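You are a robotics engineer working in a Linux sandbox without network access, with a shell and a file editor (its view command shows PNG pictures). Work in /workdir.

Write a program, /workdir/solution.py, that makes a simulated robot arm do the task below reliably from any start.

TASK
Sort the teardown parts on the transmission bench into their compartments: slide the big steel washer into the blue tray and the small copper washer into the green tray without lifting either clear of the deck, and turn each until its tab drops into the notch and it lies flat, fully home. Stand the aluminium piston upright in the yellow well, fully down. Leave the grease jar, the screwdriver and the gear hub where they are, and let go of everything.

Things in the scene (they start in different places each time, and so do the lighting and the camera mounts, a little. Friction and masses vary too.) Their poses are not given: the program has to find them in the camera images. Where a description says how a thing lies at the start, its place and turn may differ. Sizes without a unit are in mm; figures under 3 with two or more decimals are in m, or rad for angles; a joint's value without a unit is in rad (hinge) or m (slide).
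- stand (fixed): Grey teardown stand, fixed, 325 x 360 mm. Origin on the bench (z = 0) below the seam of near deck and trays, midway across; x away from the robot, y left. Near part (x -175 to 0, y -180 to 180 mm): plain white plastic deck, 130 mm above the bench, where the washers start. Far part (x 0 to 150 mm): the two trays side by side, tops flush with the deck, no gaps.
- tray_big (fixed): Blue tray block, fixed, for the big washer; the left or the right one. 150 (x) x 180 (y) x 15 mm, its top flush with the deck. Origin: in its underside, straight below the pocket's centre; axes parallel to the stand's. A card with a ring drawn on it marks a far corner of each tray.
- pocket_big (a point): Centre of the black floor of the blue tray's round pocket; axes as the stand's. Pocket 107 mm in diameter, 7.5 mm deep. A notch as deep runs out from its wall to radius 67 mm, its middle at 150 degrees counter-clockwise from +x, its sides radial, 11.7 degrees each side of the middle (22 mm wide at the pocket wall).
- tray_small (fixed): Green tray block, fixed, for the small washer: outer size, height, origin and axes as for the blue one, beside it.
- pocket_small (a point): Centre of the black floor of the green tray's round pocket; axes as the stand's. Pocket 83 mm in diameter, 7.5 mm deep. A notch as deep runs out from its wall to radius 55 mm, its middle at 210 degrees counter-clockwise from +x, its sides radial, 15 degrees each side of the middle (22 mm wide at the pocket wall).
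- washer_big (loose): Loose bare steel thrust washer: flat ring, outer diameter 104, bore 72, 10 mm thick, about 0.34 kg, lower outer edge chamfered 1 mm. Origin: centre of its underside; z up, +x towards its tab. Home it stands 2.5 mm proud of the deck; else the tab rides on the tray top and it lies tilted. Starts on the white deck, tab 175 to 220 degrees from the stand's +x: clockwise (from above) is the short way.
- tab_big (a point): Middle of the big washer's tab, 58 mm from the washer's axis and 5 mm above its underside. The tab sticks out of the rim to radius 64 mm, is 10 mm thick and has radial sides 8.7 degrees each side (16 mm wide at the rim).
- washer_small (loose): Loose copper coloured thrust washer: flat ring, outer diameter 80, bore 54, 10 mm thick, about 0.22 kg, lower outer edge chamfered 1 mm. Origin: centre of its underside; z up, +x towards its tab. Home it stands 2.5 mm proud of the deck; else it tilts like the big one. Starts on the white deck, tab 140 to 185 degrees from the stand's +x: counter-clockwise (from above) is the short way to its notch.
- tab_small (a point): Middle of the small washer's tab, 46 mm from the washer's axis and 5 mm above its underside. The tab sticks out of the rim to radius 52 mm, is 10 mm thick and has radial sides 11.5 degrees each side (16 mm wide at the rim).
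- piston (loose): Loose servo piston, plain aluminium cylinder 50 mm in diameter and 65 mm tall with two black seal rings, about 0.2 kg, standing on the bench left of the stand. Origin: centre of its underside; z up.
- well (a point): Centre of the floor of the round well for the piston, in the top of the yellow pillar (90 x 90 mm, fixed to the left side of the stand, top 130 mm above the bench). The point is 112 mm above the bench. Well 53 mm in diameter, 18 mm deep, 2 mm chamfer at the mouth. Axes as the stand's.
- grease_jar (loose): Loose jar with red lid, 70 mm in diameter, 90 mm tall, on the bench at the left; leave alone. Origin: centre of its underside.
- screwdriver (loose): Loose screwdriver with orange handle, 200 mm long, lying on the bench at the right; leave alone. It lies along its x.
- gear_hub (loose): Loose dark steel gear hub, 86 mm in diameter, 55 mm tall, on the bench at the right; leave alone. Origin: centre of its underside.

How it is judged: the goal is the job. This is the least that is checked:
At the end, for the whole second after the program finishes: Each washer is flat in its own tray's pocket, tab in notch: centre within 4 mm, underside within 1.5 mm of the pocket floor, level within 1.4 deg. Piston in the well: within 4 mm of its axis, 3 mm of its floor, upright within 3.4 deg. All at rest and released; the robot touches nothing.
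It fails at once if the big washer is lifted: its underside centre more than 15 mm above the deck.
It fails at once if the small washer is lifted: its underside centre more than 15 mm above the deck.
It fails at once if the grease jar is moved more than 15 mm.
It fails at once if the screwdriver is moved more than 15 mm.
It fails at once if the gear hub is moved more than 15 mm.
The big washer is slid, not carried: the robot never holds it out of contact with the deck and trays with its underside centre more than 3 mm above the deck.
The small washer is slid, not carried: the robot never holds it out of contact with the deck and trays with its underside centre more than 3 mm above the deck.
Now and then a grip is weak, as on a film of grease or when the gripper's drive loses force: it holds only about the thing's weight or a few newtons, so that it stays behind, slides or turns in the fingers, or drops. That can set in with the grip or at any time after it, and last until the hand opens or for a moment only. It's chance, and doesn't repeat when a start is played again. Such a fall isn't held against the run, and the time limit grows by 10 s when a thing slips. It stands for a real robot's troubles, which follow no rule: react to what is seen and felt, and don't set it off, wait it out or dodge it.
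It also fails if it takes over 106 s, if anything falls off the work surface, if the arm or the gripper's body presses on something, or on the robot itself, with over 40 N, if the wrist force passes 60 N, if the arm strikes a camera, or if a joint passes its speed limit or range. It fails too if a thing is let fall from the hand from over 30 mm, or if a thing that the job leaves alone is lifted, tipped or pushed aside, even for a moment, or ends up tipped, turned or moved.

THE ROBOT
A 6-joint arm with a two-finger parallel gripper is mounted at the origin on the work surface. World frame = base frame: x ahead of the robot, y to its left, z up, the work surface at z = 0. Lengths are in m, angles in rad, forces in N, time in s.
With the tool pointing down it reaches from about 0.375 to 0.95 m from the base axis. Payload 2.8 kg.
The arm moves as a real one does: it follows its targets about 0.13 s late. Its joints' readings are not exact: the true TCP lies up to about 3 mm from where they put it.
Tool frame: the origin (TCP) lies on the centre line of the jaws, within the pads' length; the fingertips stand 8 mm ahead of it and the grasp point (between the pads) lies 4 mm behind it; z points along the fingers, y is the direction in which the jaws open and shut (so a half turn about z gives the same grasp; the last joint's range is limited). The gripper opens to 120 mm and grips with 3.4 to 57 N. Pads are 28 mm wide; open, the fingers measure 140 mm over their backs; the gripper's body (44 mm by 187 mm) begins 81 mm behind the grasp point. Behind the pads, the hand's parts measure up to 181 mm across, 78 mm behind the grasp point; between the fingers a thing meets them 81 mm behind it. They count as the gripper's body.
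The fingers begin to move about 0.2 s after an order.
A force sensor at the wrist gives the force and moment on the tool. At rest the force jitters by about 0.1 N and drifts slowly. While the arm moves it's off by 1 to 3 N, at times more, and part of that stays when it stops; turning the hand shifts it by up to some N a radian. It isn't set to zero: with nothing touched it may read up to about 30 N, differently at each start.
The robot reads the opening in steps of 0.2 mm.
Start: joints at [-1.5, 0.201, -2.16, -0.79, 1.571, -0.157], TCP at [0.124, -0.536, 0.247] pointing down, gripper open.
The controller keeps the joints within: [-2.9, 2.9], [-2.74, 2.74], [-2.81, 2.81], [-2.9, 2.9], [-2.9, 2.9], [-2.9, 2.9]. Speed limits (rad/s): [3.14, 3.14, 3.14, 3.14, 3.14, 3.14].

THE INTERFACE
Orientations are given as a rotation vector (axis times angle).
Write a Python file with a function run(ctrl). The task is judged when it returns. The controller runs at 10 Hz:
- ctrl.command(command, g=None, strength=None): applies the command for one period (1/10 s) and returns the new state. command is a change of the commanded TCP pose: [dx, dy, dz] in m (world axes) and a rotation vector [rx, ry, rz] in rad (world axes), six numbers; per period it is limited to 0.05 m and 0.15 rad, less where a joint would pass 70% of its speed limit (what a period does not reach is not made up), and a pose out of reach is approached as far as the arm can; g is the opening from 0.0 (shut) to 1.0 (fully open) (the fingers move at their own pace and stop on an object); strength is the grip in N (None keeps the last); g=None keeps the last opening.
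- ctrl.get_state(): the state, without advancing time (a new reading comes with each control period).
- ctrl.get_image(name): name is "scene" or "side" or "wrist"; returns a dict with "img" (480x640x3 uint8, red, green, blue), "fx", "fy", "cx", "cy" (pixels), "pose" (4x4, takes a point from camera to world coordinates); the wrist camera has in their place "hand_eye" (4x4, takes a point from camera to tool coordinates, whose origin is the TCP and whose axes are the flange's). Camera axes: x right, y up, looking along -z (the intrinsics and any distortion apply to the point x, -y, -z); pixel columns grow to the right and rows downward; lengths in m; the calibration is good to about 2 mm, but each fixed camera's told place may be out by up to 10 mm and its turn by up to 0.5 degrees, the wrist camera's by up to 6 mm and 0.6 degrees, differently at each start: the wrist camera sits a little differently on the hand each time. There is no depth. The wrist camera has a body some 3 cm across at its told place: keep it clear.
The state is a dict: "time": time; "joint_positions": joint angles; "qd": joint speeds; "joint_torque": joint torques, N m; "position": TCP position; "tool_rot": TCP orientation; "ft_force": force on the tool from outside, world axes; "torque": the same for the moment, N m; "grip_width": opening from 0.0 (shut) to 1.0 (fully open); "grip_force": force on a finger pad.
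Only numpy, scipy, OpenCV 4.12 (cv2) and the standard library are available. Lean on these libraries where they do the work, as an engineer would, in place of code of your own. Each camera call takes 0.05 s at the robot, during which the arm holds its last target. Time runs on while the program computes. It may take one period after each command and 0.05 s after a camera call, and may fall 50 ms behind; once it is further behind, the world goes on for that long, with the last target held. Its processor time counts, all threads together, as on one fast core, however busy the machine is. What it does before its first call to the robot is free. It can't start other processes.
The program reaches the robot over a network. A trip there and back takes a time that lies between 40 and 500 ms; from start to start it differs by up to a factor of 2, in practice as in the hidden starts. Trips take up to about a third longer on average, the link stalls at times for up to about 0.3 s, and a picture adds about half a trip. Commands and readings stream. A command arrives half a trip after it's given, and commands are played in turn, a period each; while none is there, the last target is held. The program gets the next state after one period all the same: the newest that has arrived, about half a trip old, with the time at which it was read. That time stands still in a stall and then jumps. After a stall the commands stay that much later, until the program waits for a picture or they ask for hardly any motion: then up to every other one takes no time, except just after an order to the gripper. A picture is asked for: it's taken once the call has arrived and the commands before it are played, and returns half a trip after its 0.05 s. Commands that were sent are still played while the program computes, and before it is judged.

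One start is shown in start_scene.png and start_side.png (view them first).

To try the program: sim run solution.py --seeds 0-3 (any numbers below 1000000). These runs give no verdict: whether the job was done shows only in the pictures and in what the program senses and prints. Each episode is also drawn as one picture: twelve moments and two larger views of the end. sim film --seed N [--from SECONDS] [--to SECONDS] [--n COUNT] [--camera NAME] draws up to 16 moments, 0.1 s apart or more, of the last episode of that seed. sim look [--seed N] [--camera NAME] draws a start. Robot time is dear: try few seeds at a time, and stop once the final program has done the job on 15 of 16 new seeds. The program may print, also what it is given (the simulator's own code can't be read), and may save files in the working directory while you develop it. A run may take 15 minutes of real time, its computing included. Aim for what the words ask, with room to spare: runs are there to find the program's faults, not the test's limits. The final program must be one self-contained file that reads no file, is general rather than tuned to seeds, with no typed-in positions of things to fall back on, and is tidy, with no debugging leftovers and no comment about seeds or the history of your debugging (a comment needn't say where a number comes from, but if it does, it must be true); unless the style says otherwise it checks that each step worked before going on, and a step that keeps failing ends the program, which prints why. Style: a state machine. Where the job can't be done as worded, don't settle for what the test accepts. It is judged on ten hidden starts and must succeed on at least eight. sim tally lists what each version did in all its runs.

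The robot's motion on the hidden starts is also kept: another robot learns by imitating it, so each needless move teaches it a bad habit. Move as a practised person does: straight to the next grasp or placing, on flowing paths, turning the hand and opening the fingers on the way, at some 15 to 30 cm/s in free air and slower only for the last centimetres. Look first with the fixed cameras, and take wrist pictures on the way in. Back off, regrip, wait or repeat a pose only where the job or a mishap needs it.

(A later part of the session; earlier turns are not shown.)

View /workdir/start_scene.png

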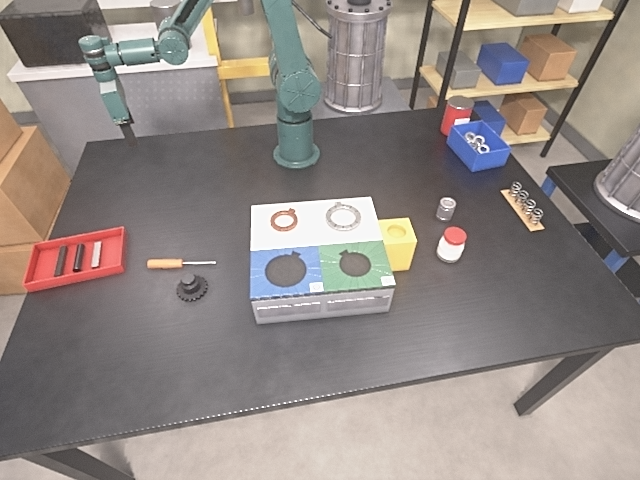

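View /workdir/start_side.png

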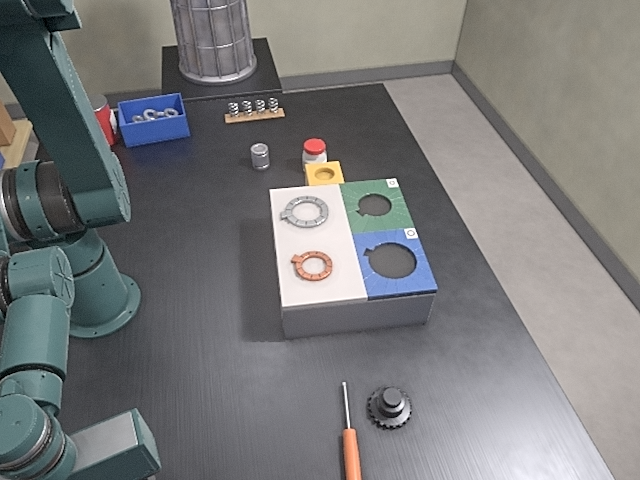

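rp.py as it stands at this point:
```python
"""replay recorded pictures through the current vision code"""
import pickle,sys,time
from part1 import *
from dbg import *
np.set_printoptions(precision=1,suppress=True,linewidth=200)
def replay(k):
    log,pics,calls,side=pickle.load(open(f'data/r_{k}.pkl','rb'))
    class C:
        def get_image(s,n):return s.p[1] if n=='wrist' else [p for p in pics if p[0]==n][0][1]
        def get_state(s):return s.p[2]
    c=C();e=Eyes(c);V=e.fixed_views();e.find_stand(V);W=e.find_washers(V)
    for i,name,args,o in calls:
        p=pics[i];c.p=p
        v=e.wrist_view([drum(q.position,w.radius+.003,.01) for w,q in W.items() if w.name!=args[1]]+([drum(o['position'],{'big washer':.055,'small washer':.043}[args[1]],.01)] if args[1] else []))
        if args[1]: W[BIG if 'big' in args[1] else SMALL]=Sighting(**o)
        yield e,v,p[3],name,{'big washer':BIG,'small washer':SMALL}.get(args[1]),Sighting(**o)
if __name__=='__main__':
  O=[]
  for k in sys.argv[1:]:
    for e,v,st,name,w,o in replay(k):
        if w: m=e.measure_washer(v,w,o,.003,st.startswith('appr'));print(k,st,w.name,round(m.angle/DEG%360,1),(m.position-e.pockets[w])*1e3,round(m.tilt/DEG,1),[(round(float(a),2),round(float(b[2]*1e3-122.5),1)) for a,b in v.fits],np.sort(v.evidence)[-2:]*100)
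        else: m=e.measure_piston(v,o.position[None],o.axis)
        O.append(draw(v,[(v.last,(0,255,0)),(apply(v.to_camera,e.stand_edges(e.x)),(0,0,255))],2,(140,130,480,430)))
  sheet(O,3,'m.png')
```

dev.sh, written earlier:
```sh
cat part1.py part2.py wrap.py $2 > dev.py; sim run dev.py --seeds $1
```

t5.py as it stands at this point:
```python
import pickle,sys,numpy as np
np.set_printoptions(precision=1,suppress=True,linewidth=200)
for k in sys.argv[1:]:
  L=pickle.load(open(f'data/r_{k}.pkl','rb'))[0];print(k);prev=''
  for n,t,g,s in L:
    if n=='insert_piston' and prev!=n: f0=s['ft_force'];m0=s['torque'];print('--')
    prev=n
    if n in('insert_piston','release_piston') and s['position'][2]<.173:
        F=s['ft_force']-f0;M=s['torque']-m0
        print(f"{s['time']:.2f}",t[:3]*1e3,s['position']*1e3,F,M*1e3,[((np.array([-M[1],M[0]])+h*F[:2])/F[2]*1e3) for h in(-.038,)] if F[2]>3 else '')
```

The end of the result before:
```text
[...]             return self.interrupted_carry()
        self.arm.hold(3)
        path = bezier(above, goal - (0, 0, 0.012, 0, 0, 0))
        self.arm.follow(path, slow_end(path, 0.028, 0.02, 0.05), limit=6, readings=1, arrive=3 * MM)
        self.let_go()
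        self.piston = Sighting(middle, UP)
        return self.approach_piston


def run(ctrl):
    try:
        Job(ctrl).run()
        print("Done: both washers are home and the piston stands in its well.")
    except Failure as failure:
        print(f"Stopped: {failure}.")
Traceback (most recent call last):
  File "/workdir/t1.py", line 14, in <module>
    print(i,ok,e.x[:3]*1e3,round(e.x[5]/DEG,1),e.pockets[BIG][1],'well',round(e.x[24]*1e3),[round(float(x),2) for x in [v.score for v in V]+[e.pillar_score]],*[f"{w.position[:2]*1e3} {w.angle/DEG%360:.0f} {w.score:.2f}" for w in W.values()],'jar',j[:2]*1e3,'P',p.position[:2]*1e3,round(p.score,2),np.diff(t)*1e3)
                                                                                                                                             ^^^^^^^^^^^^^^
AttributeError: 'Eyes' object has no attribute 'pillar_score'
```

```bash
cd /workdir && sim run solution.py --seeds 100-103
```

```text
seed 100: ran (51.82 s, 0.92 s of it while the program computed)
  peaks (forces smoothed over 0.04 s; joint_speed as a share of its limit): {'wrist_N': 22.64, 'joint_speed': 0.42}
  printed:
    Trying again: the piston sits askew in the fingers.
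    Trying again: the piston caught at the mouth of the well.
    Trying again: the piston caught at the mouth of the well.
    Trying again: the piston caught at the mouth of the well.
    Stopped: the piston caught at the mouth of the well, 4 times.
seed 101: ran (29.47 s, 0.38 s of it while the program computed)
  peaks (forces smoothed over 0.04 s; joint_speed as a share of its limit): {'wrist_N': 8.39, 'joint_speed': 0.39}
  printed:
    Done: both washers are home and the piston stands in its well.
seed 102: ran (29.1 s, 0.57 s of it while the program computed)
  peaks (forces smoothed over 0.04 s; joint_speed as a share of its limit): {'wrist_N': 15.15, 'joint_speed': 0.41}
  printed:
    Done: both washers are home and the piston stands in its well.
seed 103: ran (42.28 s, 0.88 s of it while the program computed)
  peaks (forces smoothed over 0.04 s; joint_speed as a share of its limit): {'wrist_N': 17.08, 'joint_speed': 0.42}
  printed:
    Trying again: the piston caught at the mouth of the well.
    Trying again: the piston caught at the mouth of the well.
    Done: both washers are home and the piston stands in its well.
seed 100 drawn, picture: /workdir/pics/film_58_100.png
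seed 101 drawn, picture: /workdir/pics/film_58_101.png
seed 102 drawn, picture: /workdir/pics/film_58_102.png
seed 103 drawn, picture: /workdir/pics/film_58_103.png
4 run
```

```bash
cd /workdir && bash dev.sh 100,103 | grep -v washer
```

View /workdir/pics/film_58_100.png

```text
seed 100: ran (52.35 s, 0.83 s of it while the program computed)
  peaks (forces smoothed over 0.04 s; joint_speed as a share of its limit): {'wrist_N': 27.33, 'joint_speed': 0.42}
  printed:
      21.3 approach_piston  rel [ -36.2  197.  -112. ] ang 0.0 tilt 0.0 sc 0.82 tcp-obj [  1.6  -3.2 142.1] open 76.0 S [608.1 -48.9   0.3]
      25.2 sight_well  rel [-2.4  5.6 56.9] ang 0.0 tilt 0.0 sc 0.31 tcp-obj [2.5 1.1 6.1] open 49.6 S [605.3 -50.    0.3]
    Trying again: the piston was not seen in the fingers.
      30.6 approach_piston  rel [ -50.1 -134.9   18. ] ang 0.0 tilt 0.0 sc 0.50 tcp-obj [-2.8  0.8 80.6] open 76.0 S [606.2 -50.5   0.3]
      33.6 sight_well  rel [ 2.4 -4.9 56.5] ang 0.0 tilt 0.0 sc 0.49 tcp-obj [ 0.3 -0.7  6.3] open 49.6 S [605.7 -49.5   0.4]
    Trying again: the piston caught at the mouth of the well.
      36.1 sight_well  rel [-0.3  0.1 56. ] ang 0.0 tilt 0.0 sc 0.46 tcp-obj [-0.1 -0.9  6.3] open 49.6 S [605.5 -49.7   0.5]
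    Trying again: the piston caught at the mouth of the well.
      43.2 approach_piston  rel [ -53.3 -136.2   18. ] ang 0.0 tilt 0.0 sc 0.53 tcp-obj [-0.7  0.7 79.4] open 76.0 S [606.  -50.3   0.2]
      46.4 sight_well  rel [ 1.9 -5.7 56.3] ang 0.0 tilt 0.0 sc 0.47 tcp-obj [0.6 0.5 6.4] open 49.6 S [605.6 -49.4   0.3]
    Trying again: the piston caught at the mouth of the well.
      49.0 sight_well  rel [-0.3  0.5 55.9] ang 0.0 tilt 0.0 sc 0.42 tcp-obj [-0.2  0.3  6.2] open 49.8 S [605.6 -49.7   0.4]
    FAIL the piston caught at the mouth of the well, 4 times
    key 61682 H [-0.1  3.1  0.1] [0.1 0.  0.5]
seed 103: ran (29.31 s, 0.62 s of it while the program computed)
  peaks (forces smoothed over 0.04 s; joint_speed as a share of its limit): {'wrist_N': 9.37, 'joint_speed': 0.42}
  printed:
      21.1 approach_piston  rel [  64.8  118.7 -112. ] ang 0.0 tilt 0.0 sc 0.87 tcp-obj [  3.8  -1.1 141.8] open 76.0 S [570.9 -81.9  -0.6]
      24.7 sight_well  rel [-1.3  5.2 56.2] ang 0.0 tilt 0.0 sc 0.54 tcp-obj [0.8 0.8 6.6] open 49.6 S [571.6 -82.4  -0.4]
      27.9 check_piston  rel [ 0.6  1.6 -1. ] ang 0.0 tilt 0.0 sc 0.67 tcp-obj [-1.9 -1.  64.7] open 76.0 S [572.3 -82.    0. ]
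    DONE
    key 53007 H [-3.3  1.1  0.1] [0.3 0.1 0.4]
seed 100 drawn, picture: /workdir/pics/film_60_100.png
seed 103 drawn, picture: /workdir/pics/film_60_103.png
2 run
```

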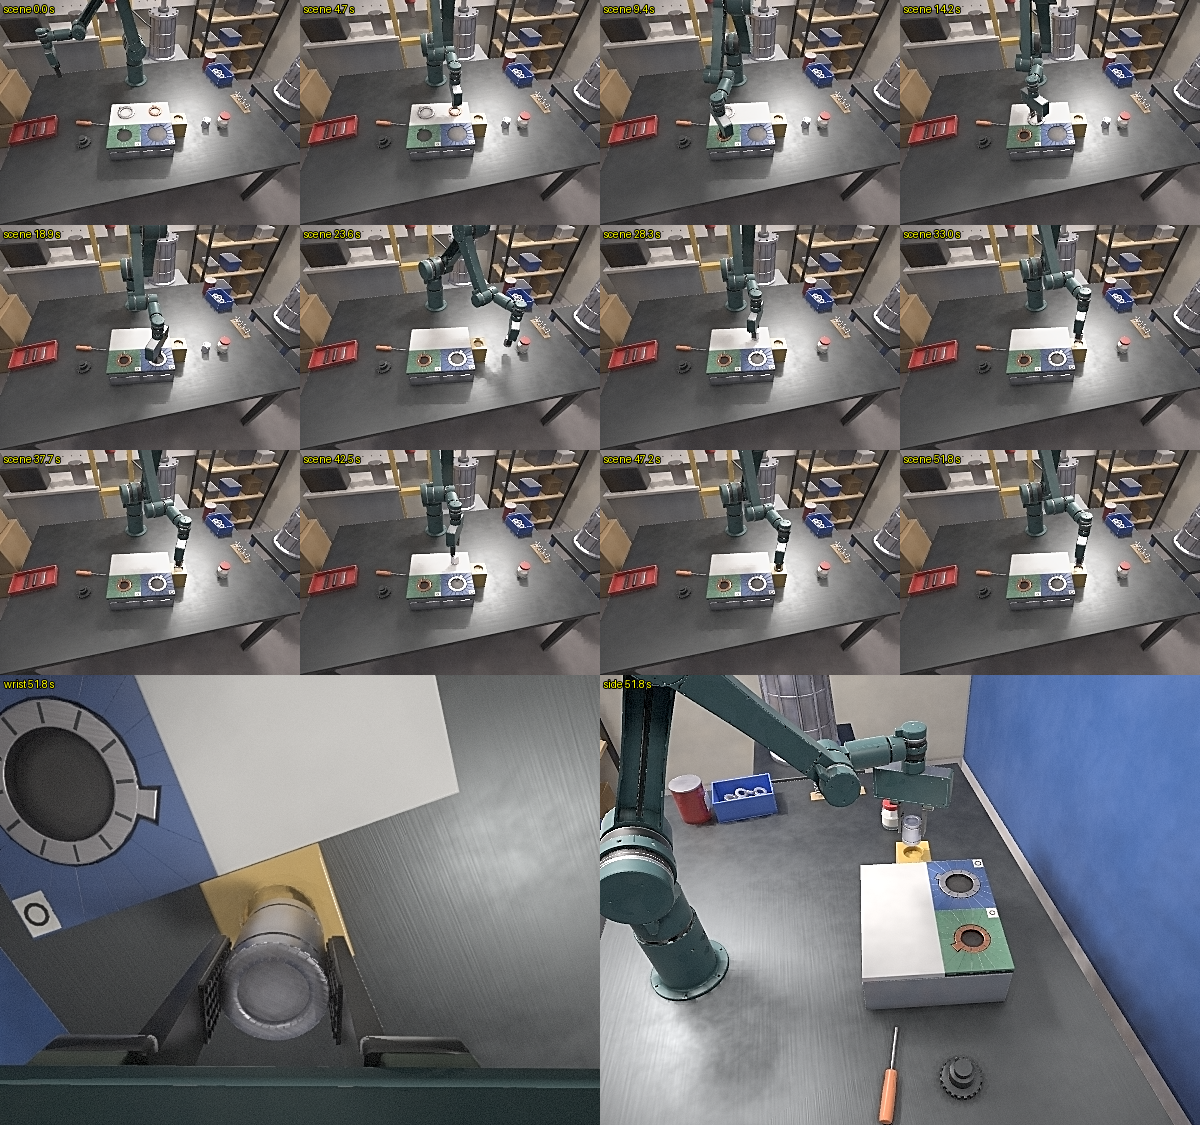

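```bash
cd /workdir && python3 t5.py 61682 53007; cat > t11.py <<'E'
import sys
from rp import *
O=[]
for k in sys.argv[1:]:
    log,pics,calls,side=pickle.load(open(f'data/r_{k}.pkl','rb'))
    for i,p in enumerate(pics):
        if p[0]!='wrist' or p[3] not in('sight_well','check_piston'):continue
        v=View(p[1],None,None);_,x,v.to_camera,v.hidden=p[4];e=Eyes(None);e.x=x
        o=[c[3] for c in calls if c[0]==i][0];print(k,i,'well x',x[24]*1e3,'tilt',x[3:6]/DEG,'H',x[6:9]*1e3,x[9:12]/DEG)
        po=np.concatenate([pillar_outline(),arc(.0265,.004)+.128*UP])
        im=draw(v,[(apply(v.to_camera,piston_outline(o['position'],o['axis'],v.eye)[0]),(0,255,0)),(apply(v.to_camera,po+e.well*(1,1,0)),(0,0,255))],3,(190,150,430,410));cv2.putText(im,f'{k} {i}',(5,25),0,.8,(0,255,255),2);O.append(im)
sheet(O,3,'m.png')
E
python3 t11.py 61682 53007 | cut -c1-200
```

View /workdir/m.png

```text
61682
--
34.42 [602.5 177.3 169.1] [603.2 177.5 172.4] [ 0.1 -0.1  0.4] [ 4.2  9.7 -5. ] 
34.52 [602.5 177.3 167.1] [603.1 177.5 170.2] [ 0.1 -0.3  0. ] [ 4.8 13.9  0.5] 
34.62 [602.6 177.3 165.2] [603.2 177.6 168.4] [-2.4 -0.4  6.3] [-23.6 650.4  -4.1] [array([-88.7,  -1.5])]
34.73 [603.1 177.5 170.2] [604.5 178.  168.3] [-4.5 -0.3 11.1] [  33.  1201.5    6.2] [array([-93. ,   4.1])]
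34.83 [603.1 177.5 170.2] [605.4 178.5 167.6] [-3.2  0.6 13.2] [ 225.3 1097.5    2.9] [array([-74. ,  15.4])]
34.92 [603.1 177.5 170.2] [605.4 178.4 167.6] [-2.6  0.3 11.8] [227.  891.5  -6.8] [array([-67. ,  18.2])]
35.02 [603.1 177.5 170.2] [605.2 178.2 167.8] [1.  0.5 8.3] [256.3 -93.1 -25.4] [array([ 6.5, 28.3])]
35.12 [603.1 177.5 173.2] [605.1 178.  167.9] [3.2 0.7 6.8] [ 263.3 -574.2  -28.4] [array([67.3, 35.2])]
35.23 [602.9 177.5 182.3] [603.6 177.6 167.9] [2.1 0.3 5.1] [ 108.5 -372.7   -9.5] [array([57.7, 19.1])]
35.33 [602.6 177.4 195.9] [598.5 176.8 169.3] [-0.4 -0.2 -2.1] [-2.2 72.7  9.8] 
--
37.05 [602.1 177.  167.1] [602.5 177.9 170.6] [0.2 0.1 0. ] [ -0.7  -5.2 -25.4] 
37.15 [602.1 177.  165.2] [602.5 177.9 168.5] [0.5 0.  0.5] [-12.   -0.9 -16.1] 
37.24 [602.1 177.  163.2] [603.3 178.2 168. ] [-4.1 -1.5  9.4] [-126.2 1132.    82.6] [array([-103.5,   -7.5])]
37.35 [602.5 177.9 168.5] [604.7 178.6 167.8] [-5.4 -0.9 15.1] [ -20.2 1554.7   50.1] [array([-89.5,   1. ])]
37.45 [602.5 177.9 168.5] [605.8 179.  167.2] [-4.9 -0.6 18.7] [ 141.8 1613.5   28.8] [array([-76.2,   8.7])]
37.54 [602.5 177.9 168.5] [605.9 179.  167.1] [-3.9 -0.2 16.3] [ 186.9 1246.3   18.1] [array([-67.3,  12. ])]
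37.64 [602.5 177.9 168.5] [605.6 178.7 167.3] [ 1.4  0.6 11.2] [278.5 -74.6 -36.3] [array([ 2. , 22.6])]
37.75 [602.4 177.8 171.6] [605.4 178.6 167.4] [2.8 0.7 9.6] [ 275.9 -499.   -42.4] [array([40.7, 25.9])]
37.85 [602.3 177.6 181.1] [604.3 178.1 167.5] [ 2.8 -0.2  7.1] [  94.2 -512.1  -32.2] [array([57.2, 14.6])]
37.95 [602.1 177.3 195.3] [599.4 177.3 168. ] [ 0.1 -0.2 -0.5] [  2.8  26.8 -11. ] 
--
47.15 [603.  178.4 169.3] [603.8 178.7 172.8] [ 0.2 -0.2  0.2] [ 16.3 -30.7   1.3] 
47.26 [603.  178.4 167.3] [603.6 178.6 170.4] [ 0.2 -0.1  0.5] [-10.  -14.    0.4] 
47.35 [603.  178.4 165.4] [603.6 178.6 168.6] [-0.5 -0.6  1.9] [-21.8  30.7   4.2] 
47.46 [603.  178.4 163.4] [604.9 179.1 168.5] [-4.1 -0.9 11.1] [  16.2 1186.1   25.5] [array([-92.7,   4.7])]
47.56 [603.6 178.6 168.6] [606.  179.6 167.9] [-4.1 -0.1 14.3] [ 178.9 1365.    11.2] [array([-84.7,  12.7])]
47.66 [603.6 178.6 168.6] [607.  180.1 166.9] [-0.2  1.9 13.3] [532.1 386.1 -87. ] [array([-28.5,  34.6])]
47.76 [603.6 178.6 168.6] [605.9 178.1 164.8] [ 6.3 -1.3 -1.4] [ -139.2 -1560.3    43. ] 
47.86 [603.6 178.6 168.6] [605.4 177.7 164.9] [ 8.1 -1.4 -1.4] [ -207.4 -1980.4    55.7] 
47.96 [603.5 178.6 171.8] [605.2 177.5 165. ] [ 8.3 -1.6 -1.7] [ -286.7 -2140.9    61.8] 
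48.06 [603.4 178.6 181.2] [604.5 177.  165.7] [ 8.7 -2.2 -2.9] [ -460.1 -2206.5    60.2] 
48.16 [603.1 178.5 195.3] [602.6 175.6 168.9] [10.7 -3.9 -6. ] [ -857.6 -2714.1    -7.2] 
--
49.80 [602.3 178.1 169.1] [602.9 179.  172.8] [-0.2 -0.1 -0.3] [13.2  5.5  2.1] 
49.90 [602.3 178.1 167.2] [602.8 178.9 170.5] [-0.4 -0.1 -0.1] [-1.1  6.1  2.9] 
49.99 [602.3 178.1 165.2] [603.3 179.  169.3] [-0.3 -0.3  3.7] [-18.  123.7  13.4] [array([-30.2,  -1.4])]
50.10 [602.3 178.1 163.3] [604.4 179.3 168.5] [-1.  -1.   8.2] [ 14.3 396.5  25.5] [array([-44. ,   6.4])]
50.19 [603.3 179.  169.3] [605.2 179.3 167.7] [-2.1 -1.2 11.9] [-37.  694.6  65.9] [array([-51.8,   0.6])]
50.30 [603.3 179.  169.3] [606.  179.4 166.7] [-2.8 -1.5 16. ] [-69.7 892.4  86.8] [array([-49.1,  -0.8])]
50.40 [603.3 179.  169.3] [606.  179.4 166.7] [-1.8 -1.6 14.3] [-66.1 665.   77.2] [array([-41.6,  -0.4])]
50.50 [603.3 179.  169.3] [605.5 179.  166.9] [ 4.9 -0.4  7.6] [   10.3 -1070.    -61. ] [array([117.2,   3.6])]
50.59 [603.3 178.9 172.4] [605.3 178.9 167. ] [ 5.8 -0.8  7.7] [    6.4 -1175.8   -79. ] [array([123.6,   4.9])]
50.70 [603.  178.7 181.6] [604.2 178.2 167.3] [ 8.4 -1.   2.4] [ -210.4 -1899.6   -44.6] 
50.80 [602.6 178.4 195.5] [601.6 177.3 169.6] [ 3.8 -4.   1.7] [-481.3 -554.   -16.8] 
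53007
--
25.50 [516.8 138.6 168.7] [517.4 138.8 172.6] [ 0.1 -0.4  0.4] [2.3 6.6 0.5] 
25.61 [516.8 138.7 166.7] [517.4 138.8 170. ] [0.3 0.  0.3] [  2.1  13.5 -18.7] 
25.70 [516.8 138.7 164.8] [517.4 138.8 168.1] [-0.1 -0.3 -0. ] [  5.2   9.  -15.3] 
25.79 [516.8 138.7 162.8] [517.3 138.8 166.1] [0.2 0.2 0.7] [16.8 24.5 -9.6] 
25.85 [516.9 138.7 160.7] [517.3 138.8 164.9] [-0.1  0.1  0.7] [ 3.8 -2.3  3. ] 
26.00 [516.9 138.7 158.2] [517.2 138.8 161.7] [-0.3  0.6  0.4] [ 18.  -15.5 -17.3] 
26.10 [516.9 138.7 155.2] [517.2 138.8 160. ] [-0.4  0.4  0.4] [ 2.4 18.4 -0.8] 
26.20 [516.9 138.7 152.3] [517.4 138.8 157.8] [-0.2  0.4  0.9] [ 0.9 13.1 -0.2] 
26.29 [516.9 138.7 150. ] [517.2 138.8 155. ] [0.5 0.1 0.3] [ 1.1  1.9 -5.9] 
26.40 [516.9 138.7 150. ] [517.1 138.8 151.8] [0.  0.1 0.1] [ 4.3  6.8 -9.5] 
26.50 [516.9 138.7 150. ] [517.3 138.8 150.2] [-0.3  0.1  1.1] [-33.   86.6  -0.7] 
26.60 [516.9 138.7 150. ] [517.7 138.9 150.2] [-1.5 -0.4  4.7] [-46.7 424.4  15.3] [array([-77.5,  -6.6])]
26.70 [516.9 138.7 150. ] [517.7 138.9 150.2] [-1.8 -0.4  5.5] [-38.6 535.2  22.9] [array([-84.7,  -3.9])]
26.80 [516.9 138.7 150. ] [517.8 138.9 150.2] [-0.4 -0.1  2.8] [ 0.7 26.7 -7.4] 
26.90 [516.9 138.7 153.3] [517.6 138.9 149.8] [ 0.  -0.   2.6] [20.  24.5  0.9] 
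27.00 [516.8 138.7 163.3] [517.7 138.9 149.8] [-0.1 -0.   2.8] [ 8.3 19.4 -2.9] 
27.10 [516.8 138.6 180. ] [515.9 138.5 150.5] [ 0.1 -0.1  1.1] [-27.2   8.1  -8.4] 
27.21 [516.7 138.6 196.6] [512.8 138.2 159.8] [-0.3 -1.   2.4] [-32.   -1.8   0.9] 
61682 9 well x -33.824523769892394 tilt [-0.1 -0.2 -8.1] H [0.1 3.1 0.1] [0.1 0.  0.4]
61682 11 well x -33.74893287775294 tilt [-0.1 -0.2 -8. ] H [-0.   3.1  0.2] [0.1 0.  0.5]
61682 12 well x -33.74812741278358 tilt [-0.1 -0.2 -8. ] H [-0.   3.1  0.2] [0.1 0.  0.5]
61682 14 well x -33.75129244913293 tilt [-0.  -0.2 -8.1] H [-0.1  3.1  0.1] [0.1 0.  0.5]
61682 15 well x -33.775498964961194 tilt [-0.  -0.1 -8. ] H [-0.1  3.1  0.1] [0.1 0.  0.5]
53007 9 well x -29.81667924724271 tilt [ 0.  -0.3  6.2] H [-3.3  1.2  0. ] [0.2 0.1 0.4]
53007 10 well x -29.94947435685506 tilt [ 0.1 -0.3  6.2] H [-3.3  1.1  0.1] [0.3 0.1 0.4]
```

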